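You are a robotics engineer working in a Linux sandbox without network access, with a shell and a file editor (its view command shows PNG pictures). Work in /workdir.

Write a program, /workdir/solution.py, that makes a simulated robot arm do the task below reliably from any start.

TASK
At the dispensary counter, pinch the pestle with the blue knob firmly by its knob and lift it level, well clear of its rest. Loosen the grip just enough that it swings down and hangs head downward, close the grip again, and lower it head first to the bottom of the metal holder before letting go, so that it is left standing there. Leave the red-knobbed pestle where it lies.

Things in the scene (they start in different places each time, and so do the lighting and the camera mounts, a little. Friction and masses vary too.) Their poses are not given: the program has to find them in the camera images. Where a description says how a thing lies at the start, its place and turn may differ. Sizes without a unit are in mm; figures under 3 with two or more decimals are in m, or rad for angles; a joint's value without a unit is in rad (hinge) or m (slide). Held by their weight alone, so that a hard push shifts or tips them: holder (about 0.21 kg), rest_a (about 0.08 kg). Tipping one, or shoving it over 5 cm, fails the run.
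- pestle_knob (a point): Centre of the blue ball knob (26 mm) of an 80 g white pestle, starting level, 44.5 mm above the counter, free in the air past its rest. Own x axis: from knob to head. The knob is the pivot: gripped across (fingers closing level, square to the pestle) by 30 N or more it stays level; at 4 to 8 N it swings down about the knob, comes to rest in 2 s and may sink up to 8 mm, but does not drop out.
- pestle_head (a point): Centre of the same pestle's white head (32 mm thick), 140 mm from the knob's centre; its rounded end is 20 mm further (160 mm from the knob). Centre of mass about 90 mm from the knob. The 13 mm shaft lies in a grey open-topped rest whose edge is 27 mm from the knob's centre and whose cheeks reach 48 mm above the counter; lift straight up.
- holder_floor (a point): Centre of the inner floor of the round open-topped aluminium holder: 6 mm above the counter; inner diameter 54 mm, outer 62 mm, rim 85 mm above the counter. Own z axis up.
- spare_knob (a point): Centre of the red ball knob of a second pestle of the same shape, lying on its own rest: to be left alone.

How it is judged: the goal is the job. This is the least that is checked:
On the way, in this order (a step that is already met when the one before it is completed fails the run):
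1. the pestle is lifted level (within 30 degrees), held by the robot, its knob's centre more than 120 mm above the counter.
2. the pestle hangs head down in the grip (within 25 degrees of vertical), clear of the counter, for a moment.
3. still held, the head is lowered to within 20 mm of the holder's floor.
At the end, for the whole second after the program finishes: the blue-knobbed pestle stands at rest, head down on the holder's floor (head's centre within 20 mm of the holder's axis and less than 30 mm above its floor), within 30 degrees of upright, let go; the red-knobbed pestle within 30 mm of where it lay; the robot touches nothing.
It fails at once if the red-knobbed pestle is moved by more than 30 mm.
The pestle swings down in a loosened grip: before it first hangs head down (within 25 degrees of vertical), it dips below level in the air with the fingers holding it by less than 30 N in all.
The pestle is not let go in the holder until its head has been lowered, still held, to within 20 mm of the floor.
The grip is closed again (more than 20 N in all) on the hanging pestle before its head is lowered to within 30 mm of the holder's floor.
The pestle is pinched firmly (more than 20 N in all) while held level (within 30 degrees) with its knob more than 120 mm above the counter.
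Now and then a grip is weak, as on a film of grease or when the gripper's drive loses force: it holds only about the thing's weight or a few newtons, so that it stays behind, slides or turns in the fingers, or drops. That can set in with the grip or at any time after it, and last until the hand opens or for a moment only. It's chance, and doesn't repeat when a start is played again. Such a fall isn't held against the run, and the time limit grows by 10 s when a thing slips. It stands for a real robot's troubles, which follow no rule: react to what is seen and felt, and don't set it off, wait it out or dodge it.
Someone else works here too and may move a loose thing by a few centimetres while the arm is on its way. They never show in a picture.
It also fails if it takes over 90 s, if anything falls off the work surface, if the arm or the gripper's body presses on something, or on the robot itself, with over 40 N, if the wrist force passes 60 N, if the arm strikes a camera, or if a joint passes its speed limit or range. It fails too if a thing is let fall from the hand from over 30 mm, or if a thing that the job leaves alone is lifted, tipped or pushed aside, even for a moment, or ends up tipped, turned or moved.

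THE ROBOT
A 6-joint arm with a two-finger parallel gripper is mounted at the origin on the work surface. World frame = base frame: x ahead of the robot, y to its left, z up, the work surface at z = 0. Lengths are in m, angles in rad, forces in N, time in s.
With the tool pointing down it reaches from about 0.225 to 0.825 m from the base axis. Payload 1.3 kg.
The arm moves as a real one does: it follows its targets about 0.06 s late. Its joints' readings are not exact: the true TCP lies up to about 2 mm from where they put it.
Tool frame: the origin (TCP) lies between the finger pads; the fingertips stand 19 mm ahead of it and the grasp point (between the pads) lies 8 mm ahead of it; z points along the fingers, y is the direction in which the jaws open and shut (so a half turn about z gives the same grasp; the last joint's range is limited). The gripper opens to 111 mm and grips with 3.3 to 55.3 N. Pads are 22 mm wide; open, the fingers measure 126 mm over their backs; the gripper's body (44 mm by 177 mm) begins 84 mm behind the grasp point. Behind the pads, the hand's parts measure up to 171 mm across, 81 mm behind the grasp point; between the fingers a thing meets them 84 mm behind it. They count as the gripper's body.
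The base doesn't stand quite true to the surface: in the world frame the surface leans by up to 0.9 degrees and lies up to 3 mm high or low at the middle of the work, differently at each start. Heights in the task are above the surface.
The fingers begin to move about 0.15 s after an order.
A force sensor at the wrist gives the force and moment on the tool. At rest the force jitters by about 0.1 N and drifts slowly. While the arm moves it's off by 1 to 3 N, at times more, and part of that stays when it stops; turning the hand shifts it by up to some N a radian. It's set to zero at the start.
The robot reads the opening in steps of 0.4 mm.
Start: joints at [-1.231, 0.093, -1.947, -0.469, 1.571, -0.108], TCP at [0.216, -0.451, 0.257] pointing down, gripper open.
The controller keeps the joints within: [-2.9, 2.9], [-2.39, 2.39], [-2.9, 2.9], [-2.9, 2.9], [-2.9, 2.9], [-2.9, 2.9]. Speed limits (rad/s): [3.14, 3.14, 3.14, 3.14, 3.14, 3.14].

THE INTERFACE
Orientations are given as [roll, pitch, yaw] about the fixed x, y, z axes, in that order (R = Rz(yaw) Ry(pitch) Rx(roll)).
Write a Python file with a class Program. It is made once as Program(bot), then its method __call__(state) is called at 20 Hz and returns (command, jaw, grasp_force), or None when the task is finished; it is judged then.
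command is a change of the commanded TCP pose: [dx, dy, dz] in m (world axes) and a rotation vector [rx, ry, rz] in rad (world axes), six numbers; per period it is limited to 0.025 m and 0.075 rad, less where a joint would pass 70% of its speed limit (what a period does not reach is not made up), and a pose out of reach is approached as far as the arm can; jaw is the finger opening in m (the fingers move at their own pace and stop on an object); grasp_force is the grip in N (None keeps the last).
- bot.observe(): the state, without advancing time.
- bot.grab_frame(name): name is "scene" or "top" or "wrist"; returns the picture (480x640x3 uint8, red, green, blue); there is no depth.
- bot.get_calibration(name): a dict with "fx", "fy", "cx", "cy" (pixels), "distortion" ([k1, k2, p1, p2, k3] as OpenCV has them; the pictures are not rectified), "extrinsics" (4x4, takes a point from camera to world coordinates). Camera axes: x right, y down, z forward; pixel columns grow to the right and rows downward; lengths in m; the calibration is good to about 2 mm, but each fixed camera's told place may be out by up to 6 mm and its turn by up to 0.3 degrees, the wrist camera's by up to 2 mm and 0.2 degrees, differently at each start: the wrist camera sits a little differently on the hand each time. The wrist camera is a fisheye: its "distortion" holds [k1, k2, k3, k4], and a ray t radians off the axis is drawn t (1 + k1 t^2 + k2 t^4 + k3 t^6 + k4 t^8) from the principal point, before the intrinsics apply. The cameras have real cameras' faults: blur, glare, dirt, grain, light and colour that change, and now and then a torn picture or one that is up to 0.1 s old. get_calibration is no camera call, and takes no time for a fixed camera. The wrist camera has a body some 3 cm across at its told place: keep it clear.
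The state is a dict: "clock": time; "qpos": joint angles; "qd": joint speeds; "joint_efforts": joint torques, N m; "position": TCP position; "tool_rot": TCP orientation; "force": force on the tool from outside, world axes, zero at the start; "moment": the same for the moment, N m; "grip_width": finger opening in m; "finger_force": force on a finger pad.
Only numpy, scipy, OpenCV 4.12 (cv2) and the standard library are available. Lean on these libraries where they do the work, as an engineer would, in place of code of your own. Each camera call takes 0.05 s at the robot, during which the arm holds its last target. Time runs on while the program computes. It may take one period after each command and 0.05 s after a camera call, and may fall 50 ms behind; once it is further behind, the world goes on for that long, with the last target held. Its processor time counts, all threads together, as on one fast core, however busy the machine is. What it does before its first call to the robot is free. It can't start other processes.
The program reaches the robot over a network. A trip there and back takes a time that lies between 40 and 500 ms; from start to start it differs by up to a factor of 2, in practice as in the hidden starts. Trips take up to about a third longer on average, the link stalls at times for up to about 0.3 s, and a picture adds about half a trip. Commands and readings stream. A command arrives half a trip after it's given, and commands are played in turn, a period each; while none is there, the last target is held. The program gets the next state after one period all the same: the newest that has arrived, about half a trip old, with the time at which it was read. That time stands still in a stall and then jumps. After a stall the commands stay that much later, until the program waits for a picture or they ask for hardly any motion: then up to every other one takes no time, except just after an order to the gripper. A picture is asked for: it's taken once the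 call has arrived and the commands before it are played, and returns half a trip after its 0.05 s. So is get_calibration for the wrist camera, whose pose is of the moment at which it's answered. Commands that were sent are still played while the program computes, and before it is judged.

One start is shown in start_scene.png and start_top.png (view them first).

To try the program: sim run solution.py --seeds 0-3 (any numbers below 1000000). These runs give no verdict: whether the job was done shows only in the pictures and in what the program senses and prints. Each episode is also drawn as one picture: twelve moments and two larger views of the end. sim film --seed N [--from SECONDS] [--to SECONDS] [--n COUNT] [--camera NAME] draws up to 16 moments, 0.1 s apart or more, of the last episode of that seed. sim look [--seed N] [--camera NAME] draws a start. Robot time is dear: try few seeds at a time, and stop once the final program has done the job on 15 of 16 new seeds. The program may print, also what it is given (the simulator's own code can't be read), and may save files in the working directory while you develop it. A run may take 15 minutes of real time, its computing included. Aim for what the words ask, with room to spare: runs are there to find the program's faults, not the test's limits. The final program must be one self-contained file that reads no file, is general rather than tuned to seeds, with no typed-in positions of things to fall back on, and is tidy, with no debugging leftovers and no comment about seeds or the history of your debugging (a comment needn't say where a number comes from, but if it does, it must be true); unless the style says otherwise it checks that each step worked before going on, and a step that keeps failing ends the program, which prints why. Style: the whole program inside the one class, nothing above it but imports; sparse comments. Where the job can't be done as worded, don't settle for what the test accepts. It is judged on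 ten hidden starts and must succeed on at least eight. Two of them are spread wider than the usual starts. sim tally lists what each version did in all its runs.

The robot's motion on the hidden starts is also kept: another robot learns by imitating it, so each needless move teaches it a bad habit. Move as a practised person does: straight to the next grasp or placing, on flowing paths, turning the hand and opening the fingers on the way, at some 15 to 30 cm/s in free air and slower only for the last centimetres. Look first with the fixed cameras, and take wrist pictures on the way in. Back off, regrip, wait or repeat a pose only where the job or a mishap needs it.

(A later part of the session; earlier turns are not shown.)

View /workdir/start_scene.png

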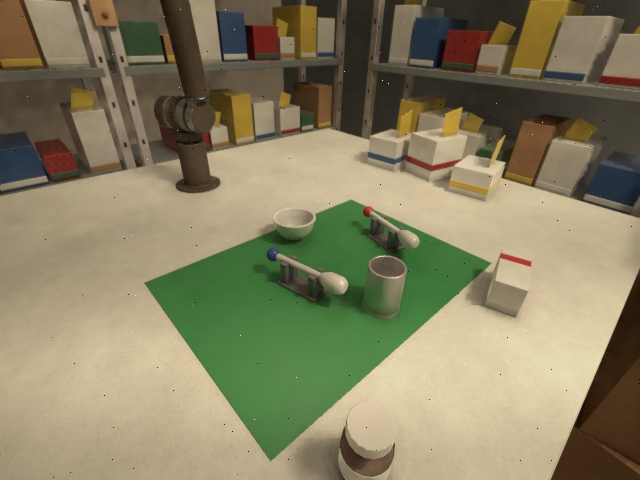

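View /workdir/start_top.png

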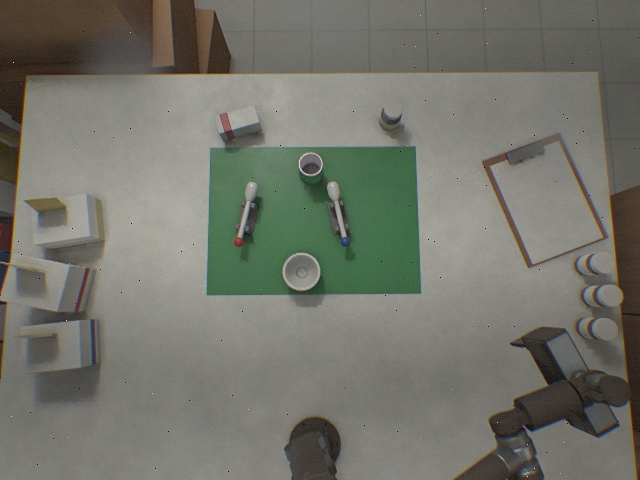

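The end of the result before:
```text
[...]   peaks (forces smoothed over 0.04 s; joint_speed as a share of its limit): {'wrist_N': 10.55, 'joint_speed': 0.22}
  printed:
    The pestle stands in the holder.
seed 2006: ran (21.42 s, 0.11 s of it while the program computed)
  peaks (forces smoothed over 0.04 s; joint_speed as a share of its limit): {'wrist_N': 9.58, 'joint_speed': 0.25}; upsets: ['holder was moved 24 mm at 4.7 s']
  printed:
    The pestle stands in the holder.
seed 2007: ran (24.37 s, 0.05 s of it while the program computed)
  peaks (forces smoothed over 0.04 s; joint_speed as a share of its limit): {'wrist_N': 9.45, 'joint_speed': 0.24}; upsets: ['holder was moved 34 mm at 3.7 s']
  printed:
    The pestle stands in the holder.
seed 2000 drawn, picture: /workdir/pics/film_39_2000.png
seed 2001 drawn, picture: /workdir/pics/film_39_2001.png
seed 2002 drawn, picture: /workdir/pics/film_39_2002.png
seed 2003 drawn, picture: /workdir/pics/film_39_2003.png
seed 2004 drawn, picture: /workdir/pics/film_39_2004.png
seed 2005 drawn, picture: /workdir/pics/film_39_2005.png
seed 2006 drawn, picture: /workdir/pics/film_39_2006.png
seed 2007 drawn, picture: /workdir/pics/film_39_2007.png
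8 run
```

```bash
cd /workdir; sim run solution.py --seeds 2008-2015 | tee dev/last.txt
```

View /workdir/pics/film_39_2000.png

```text
seed 2008: ran (24.45 s, 0.19 s of it while the program computed)
  peaks (forces smoothed over 0.04 s; joint_speed as a share of its limit): {'wrist_N': 10.9, 'joint_speed': 0.21}
  printed:
    The pestle stands in the holder.
seed 2009: ran (24.86 s, 0.07 s of it while the program computed)
  peaks (forces smoothed over 0.04 s; joint_speed as a share of its limit): {'wrist_N': 11.48, 'joint_speed': 0.28}; upsets: ['holder was moved 31 mm at 14.5 s']
  printed:
    The pestle stands in the holder.
seed 2010: ran (21.06 s, 0.17 s of it while the program computed)
  peaks (forces smoothed over 0.04 s; joint_speed as a share of its limit): {'wrist_N': 10.92, 'joint_speed': 0.26}
  printed:
    The pestle stands in the holder.
seed 2011: ran (21.57 s, 0.07 s of it while the program computed)
  peaks (forces smoothed over 0.04 s; joint_speed as a share of its limit): {'wrist_N': 8.69, 'joint_speed': 0.29}
  printed:
    The pestle stands in the holder.
seed 2012: ran (21.33 s, 0.18 s of it while the program computed)
  peaks (forces smoothed over 0.04 s; joint_speed as a share of its limit): {'wrist_N': 8.73, 'joint_speed': 0.25}
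  printed:
    The pestle stands in the holder.
seed 2013: ran (24.12 s, 0.07 s of it while the program computed)
  peaks (forces smoothed over 0.04 s; joint_speed as a share of its limit): {'wrist_N': 9.4, 'joint_speed': 0.22}; upsets: ['holder was moved 24 mm at 14.7 s']
  printed:
    The pestle stands in the holder.
seed 2014: ran (21.5 s, 0.09 s of it while the program computed)
  peaks (forces smoothed over 0.04 s; joint_speed as a share of its limit): {'wrist_N': 9.22, 'joint_speed': 0.21}; upsets: ['holder was moved 28 mm at 4.5 s']
  printed:
    The pestle stands in the holder.
seed 2015: ran (21.62 s, 0.15 s of it while the program computed)
  peaks (forces smoothed over 0.04 s; joint_speed as a share of its limit): {'wrist_N': 9.34, 'joint_speed': 0.23}; upsets: ['holder was moved 31 mm at 3.8 s']
  printed:
    The pestle stands in the holder.
seed 2008 drawn, picture: /workdir/pics/film_47_2008.png
seed 2009 drawn, picture: /workdir/pics/film_47_2009.png
seed 2010 drawn, picture: /workdir/pics/film_47_2010.png
seed 2011 drawn, picture: /workdir/pics/film_47_2011.png
seed 2012 drawn, picture: /workdir/pics/film_47_2012.png
seed 2013 drawn, picture: /workdir/pics/film_47_2013.png
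seed 2014 drawn, picture: /workdir/pics/film_47_2014.png
seed 2015 drawn, picture: /workdir/pics/film_47_2015.png
8 run
```

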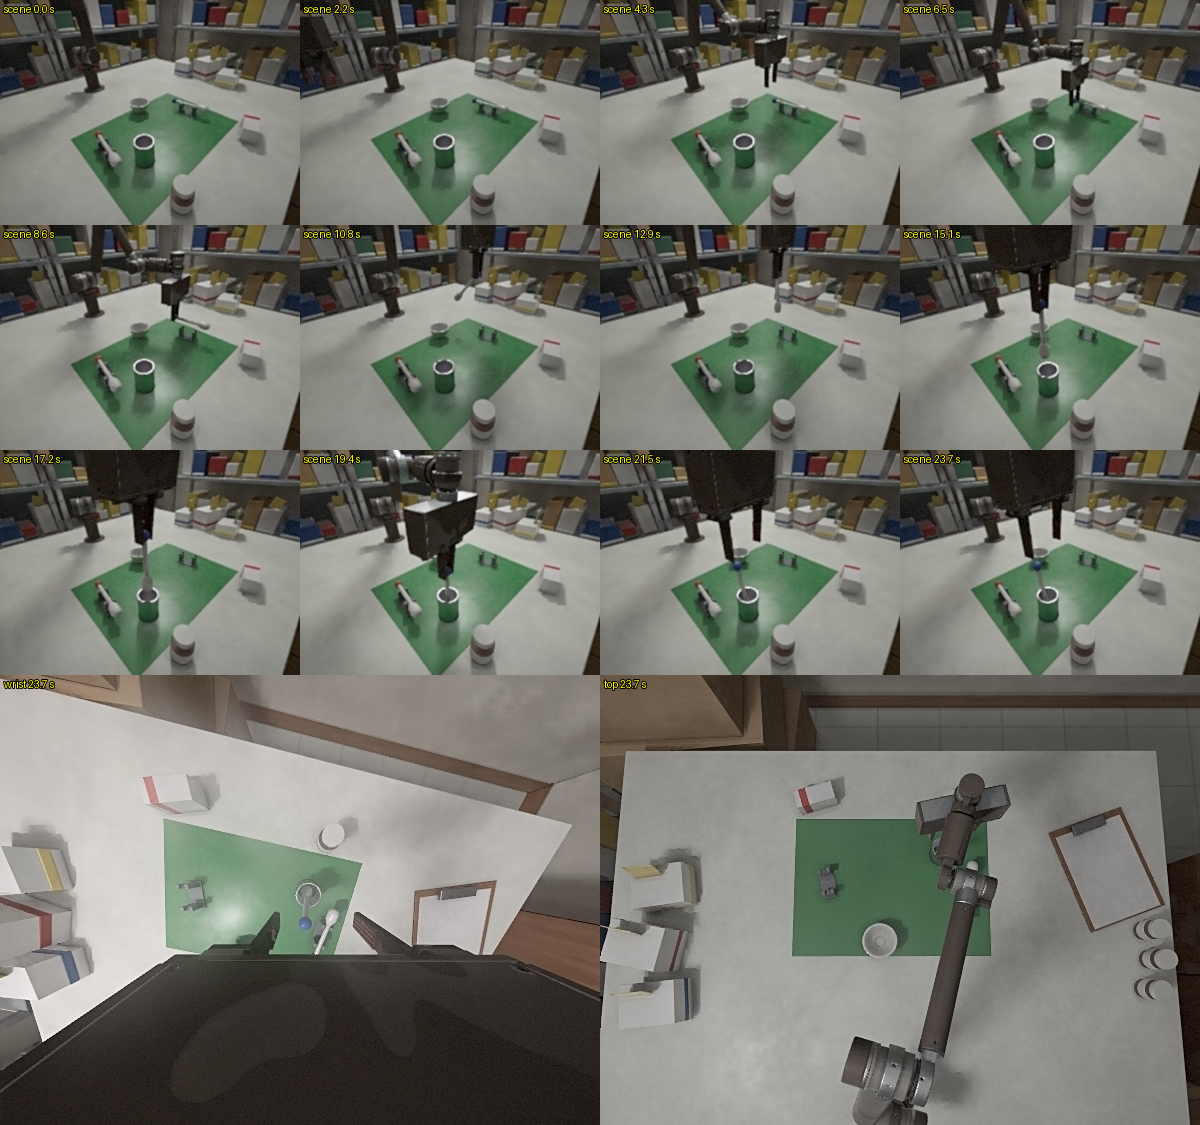

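```bash
cd /workdir; python3 - <<'E'
import cv2,glob,numpy as np
for name,pat in (('t','39'),('s','47')):
    rows=[]
    for f in sorted(glob.glob(f'pics/film_{pat}_20*.png')):
        im=cv2.imread(f);c=lambda i:im[i//4*225:i//4*225+225,i%4*300:i%4*300+300]
        rows.append(np.hstack([c(0),c(4),c(6),c(9),c(11),cv2.resize(im[760:985,150:450],(300,225))]))
    cv2.imwrite(f'pics/{name}.png',np.vstack(rows))
E
sim tally | tail -25
```

View /workdir/pics/t.png

View /workdir/pics/s.png

```text
version 1, dev/probe0.py: 8 runs, on seeds 0-7; peak wrist force 2 N, highest fall 0 mm, largest shift of a thing to be left alone 0 mm
version 2, dev/probe1.py: 4 runs, on seeds 0-3; peak wrist force 3 N, highest fall 0 mm, largest shift of a thing to be left alone 4 mm
version 3, dev/run.py: 11 runs, on seeds 4-7,13,102,113,118,120,128,130; peak wrist force 13 N, highest fall 13 mm, largest shift of a thing to be left alone 4 mm
version 4, dev/fA.py: 2 runs, on seeds 8,12; peak wrist force 12 N, highest fall 3 mm, largest shift of a thing to be left alone 23 mm
version 5, dev/fB.py: 2 runs, on seeds 9,13; peak wrist force 9 N, highest fall 1 mm, largest shift of a thing to be left alone 112 mm
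version 6, dev/fC.py: 1 runs, on seeds 10; peak wrist force 11 N, highest fall 124 mm, largest shift of a thing to be left alone 0 mm
version 7, dev/fD.py: 1 runs, on seeds 11; peak wrist force 14 N, highest fall 24 mm, largest shift of a thing to be left alone 1 mm
version 8, dev/fE.py: 2 runs, on seeds 14-15; peak wrist force 11 N, highest fall 115 mm, largest shift of a thing to be left alone 1 mm
version 9, solution.py as it stands: 16 runs, on seeds 2000-2015; peak wrist force 12 N, highest fall 0 mm, largest shift of a thing to be left alone 2 mm
```

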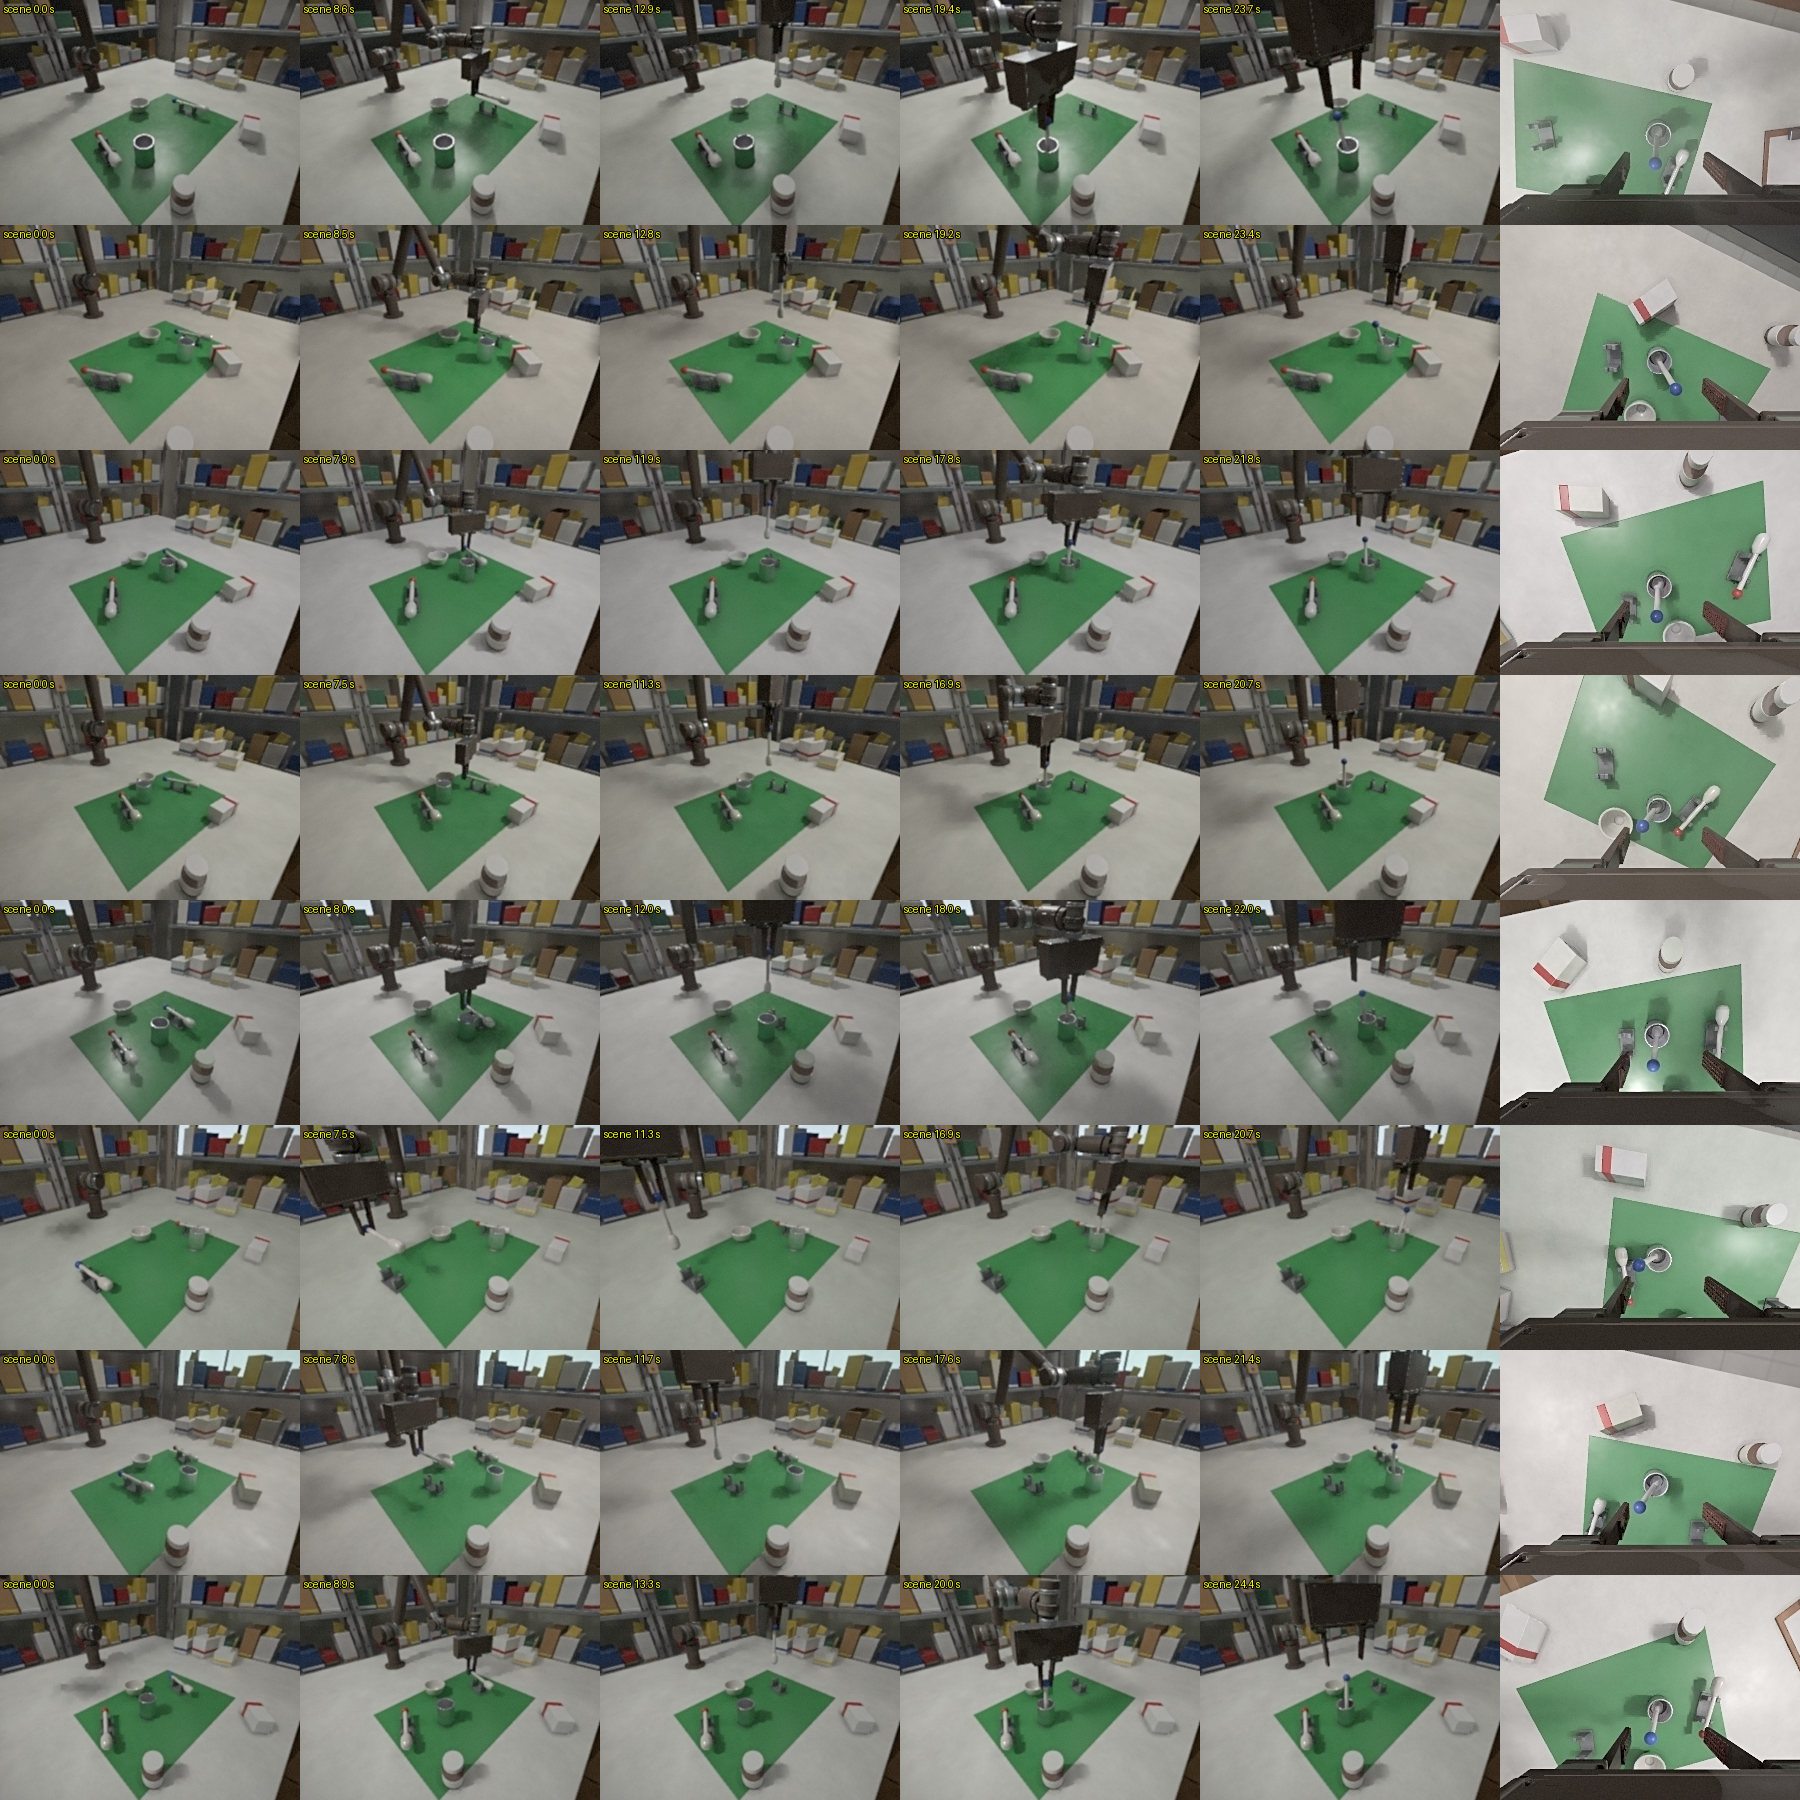

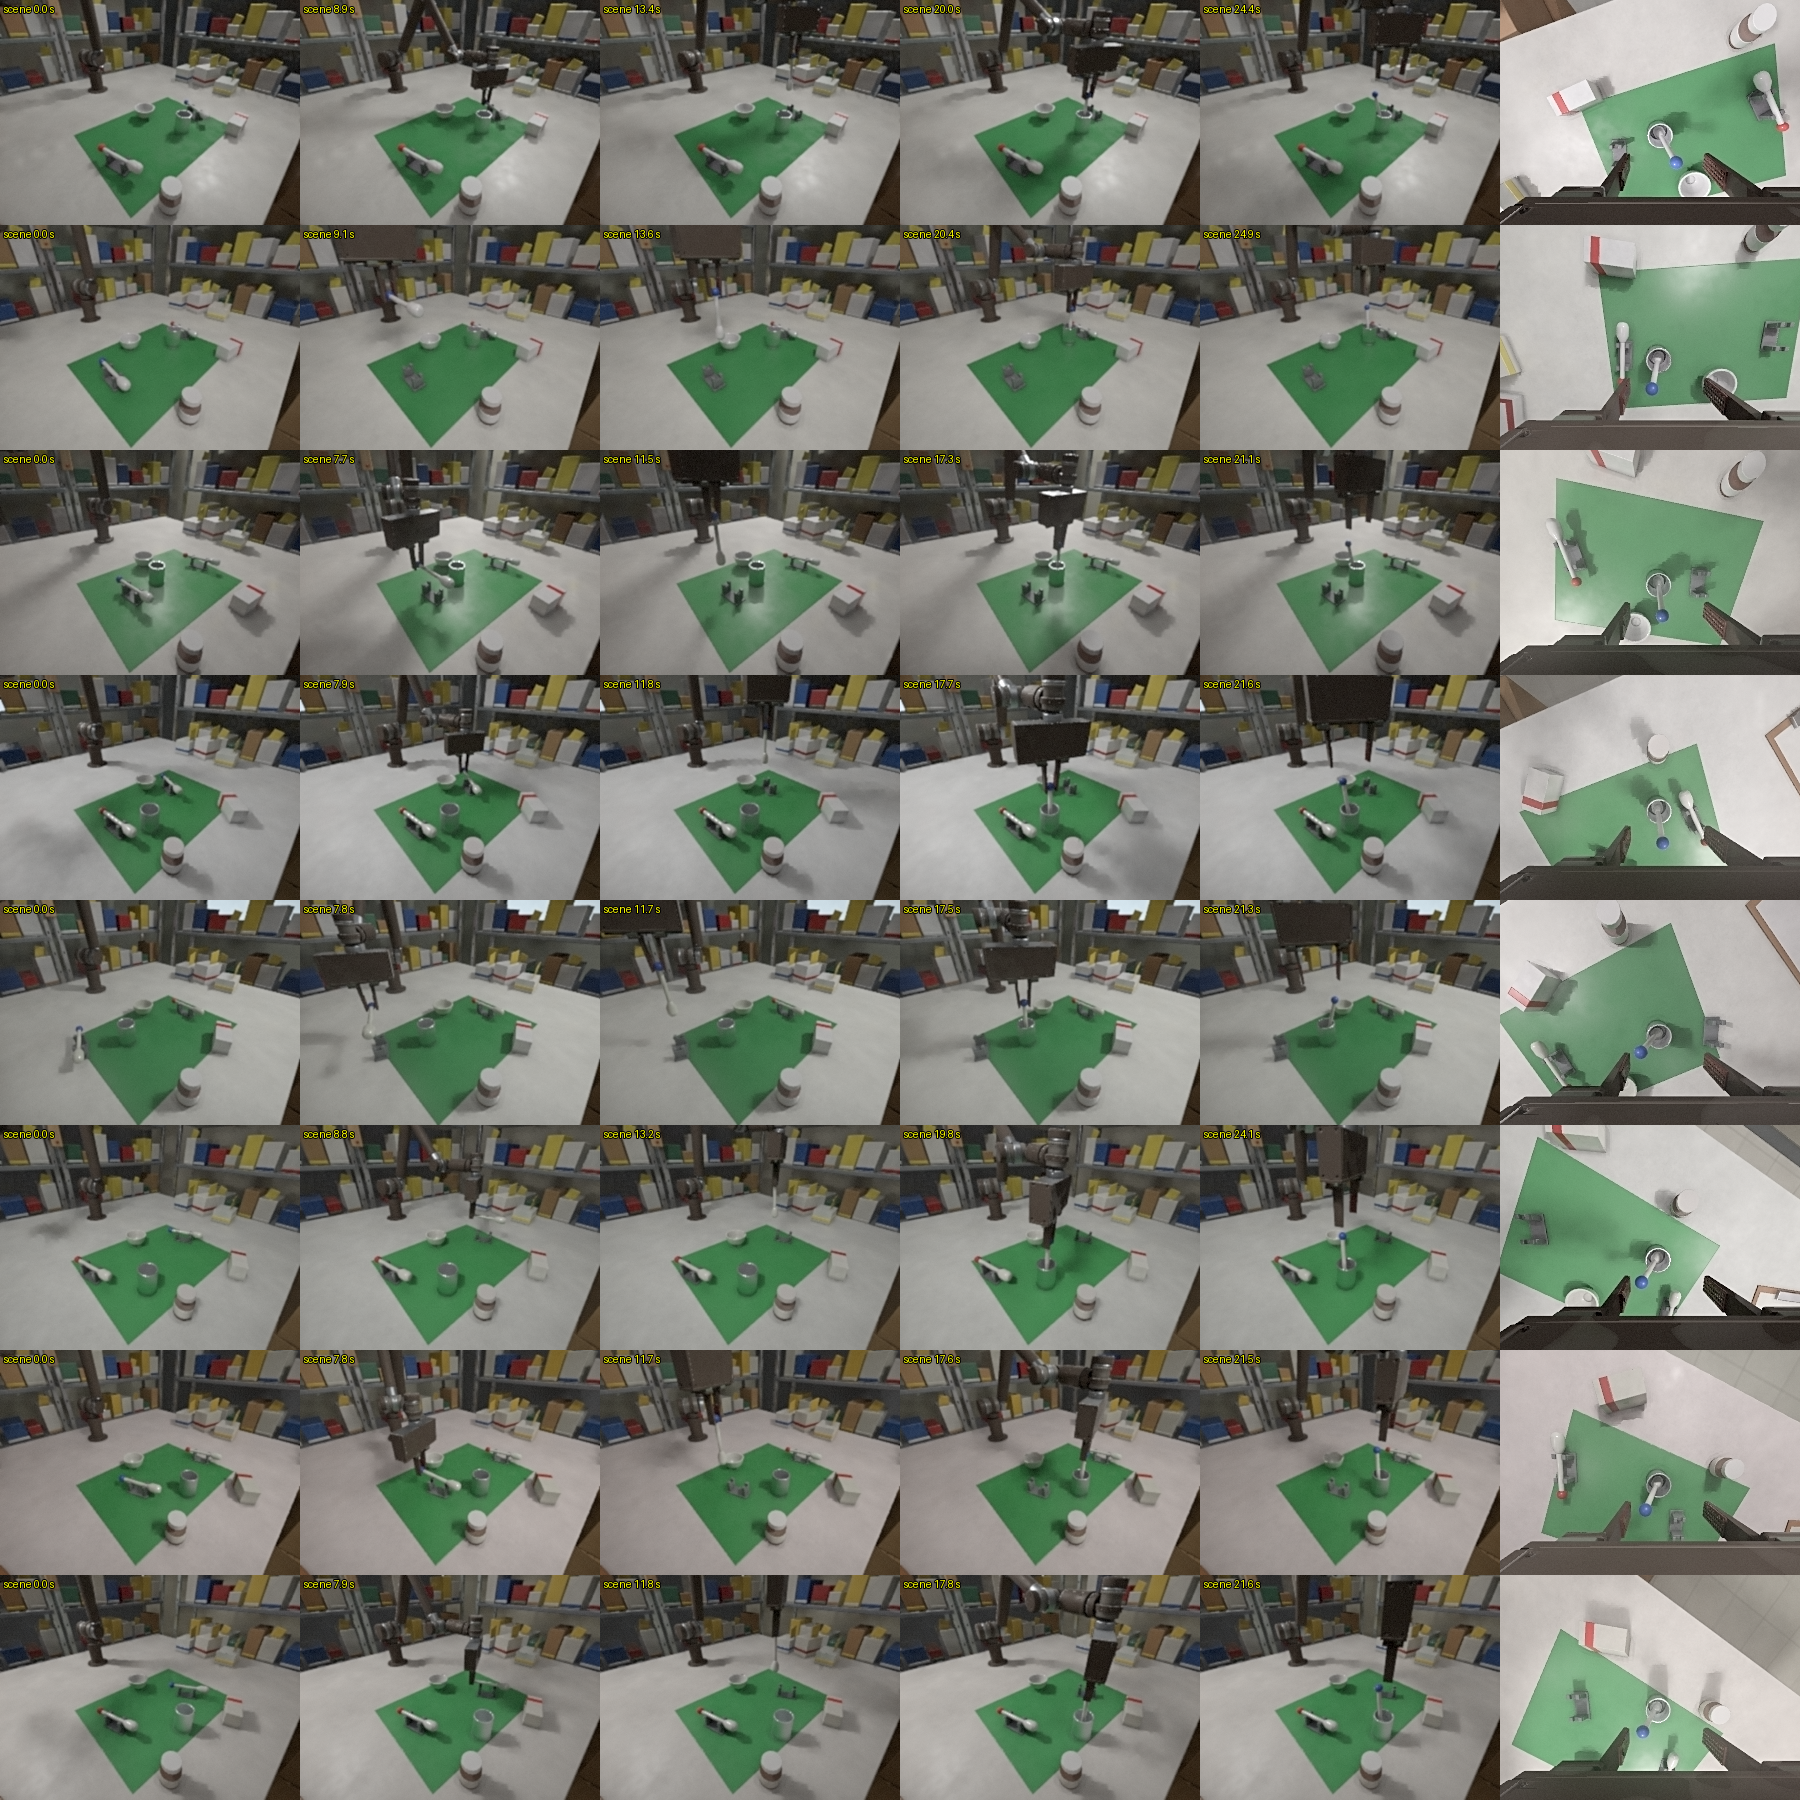

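```bash
cd /workdir; sim film --seed 9 --from 8.8 --to 11.8 --n 16
```

View /workdir/pics/part_0_9.png

```text
picture: /workdir/pics/part_1_9.png
```

```text
The path /workdir/pics/part_0_9.png does not exist. Please provide a valid path.
```

View /workdir/pics/part_1_9.png

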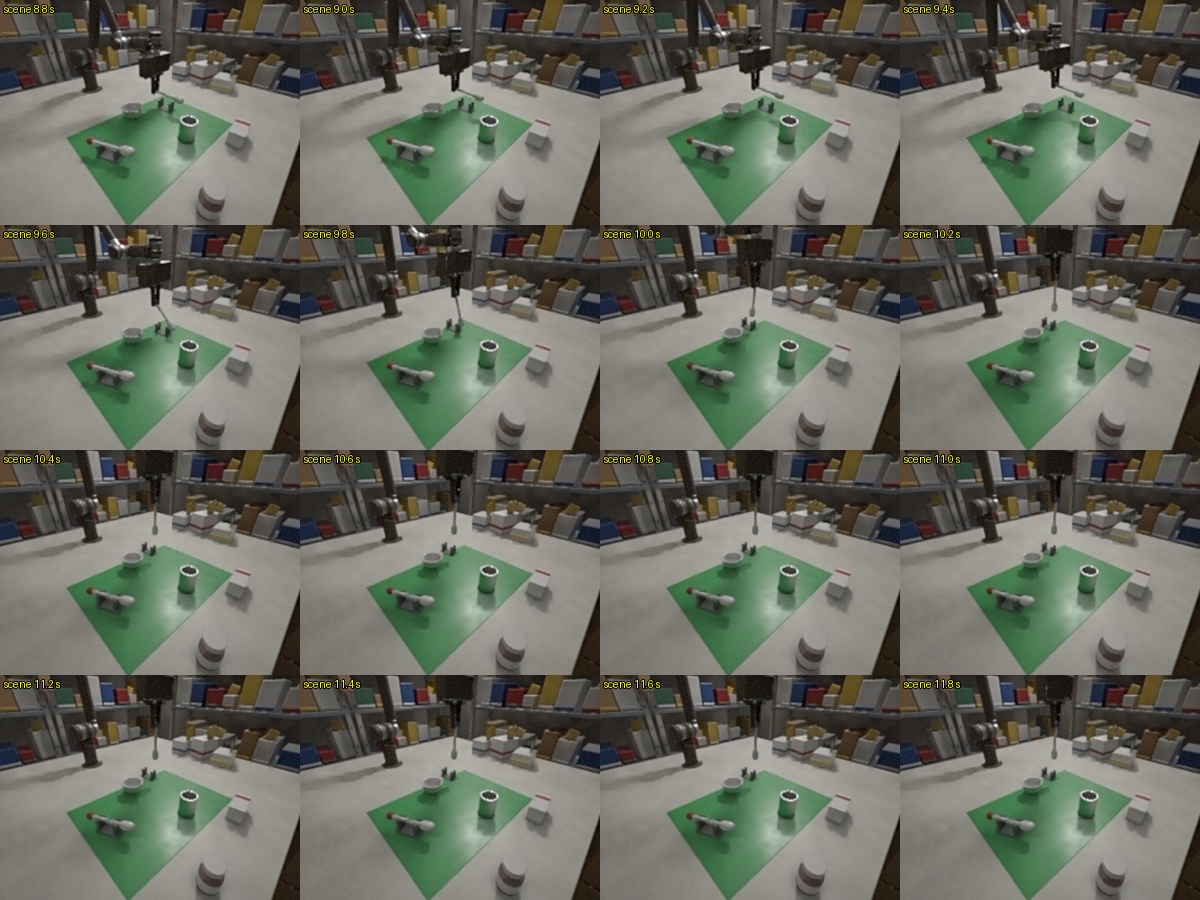

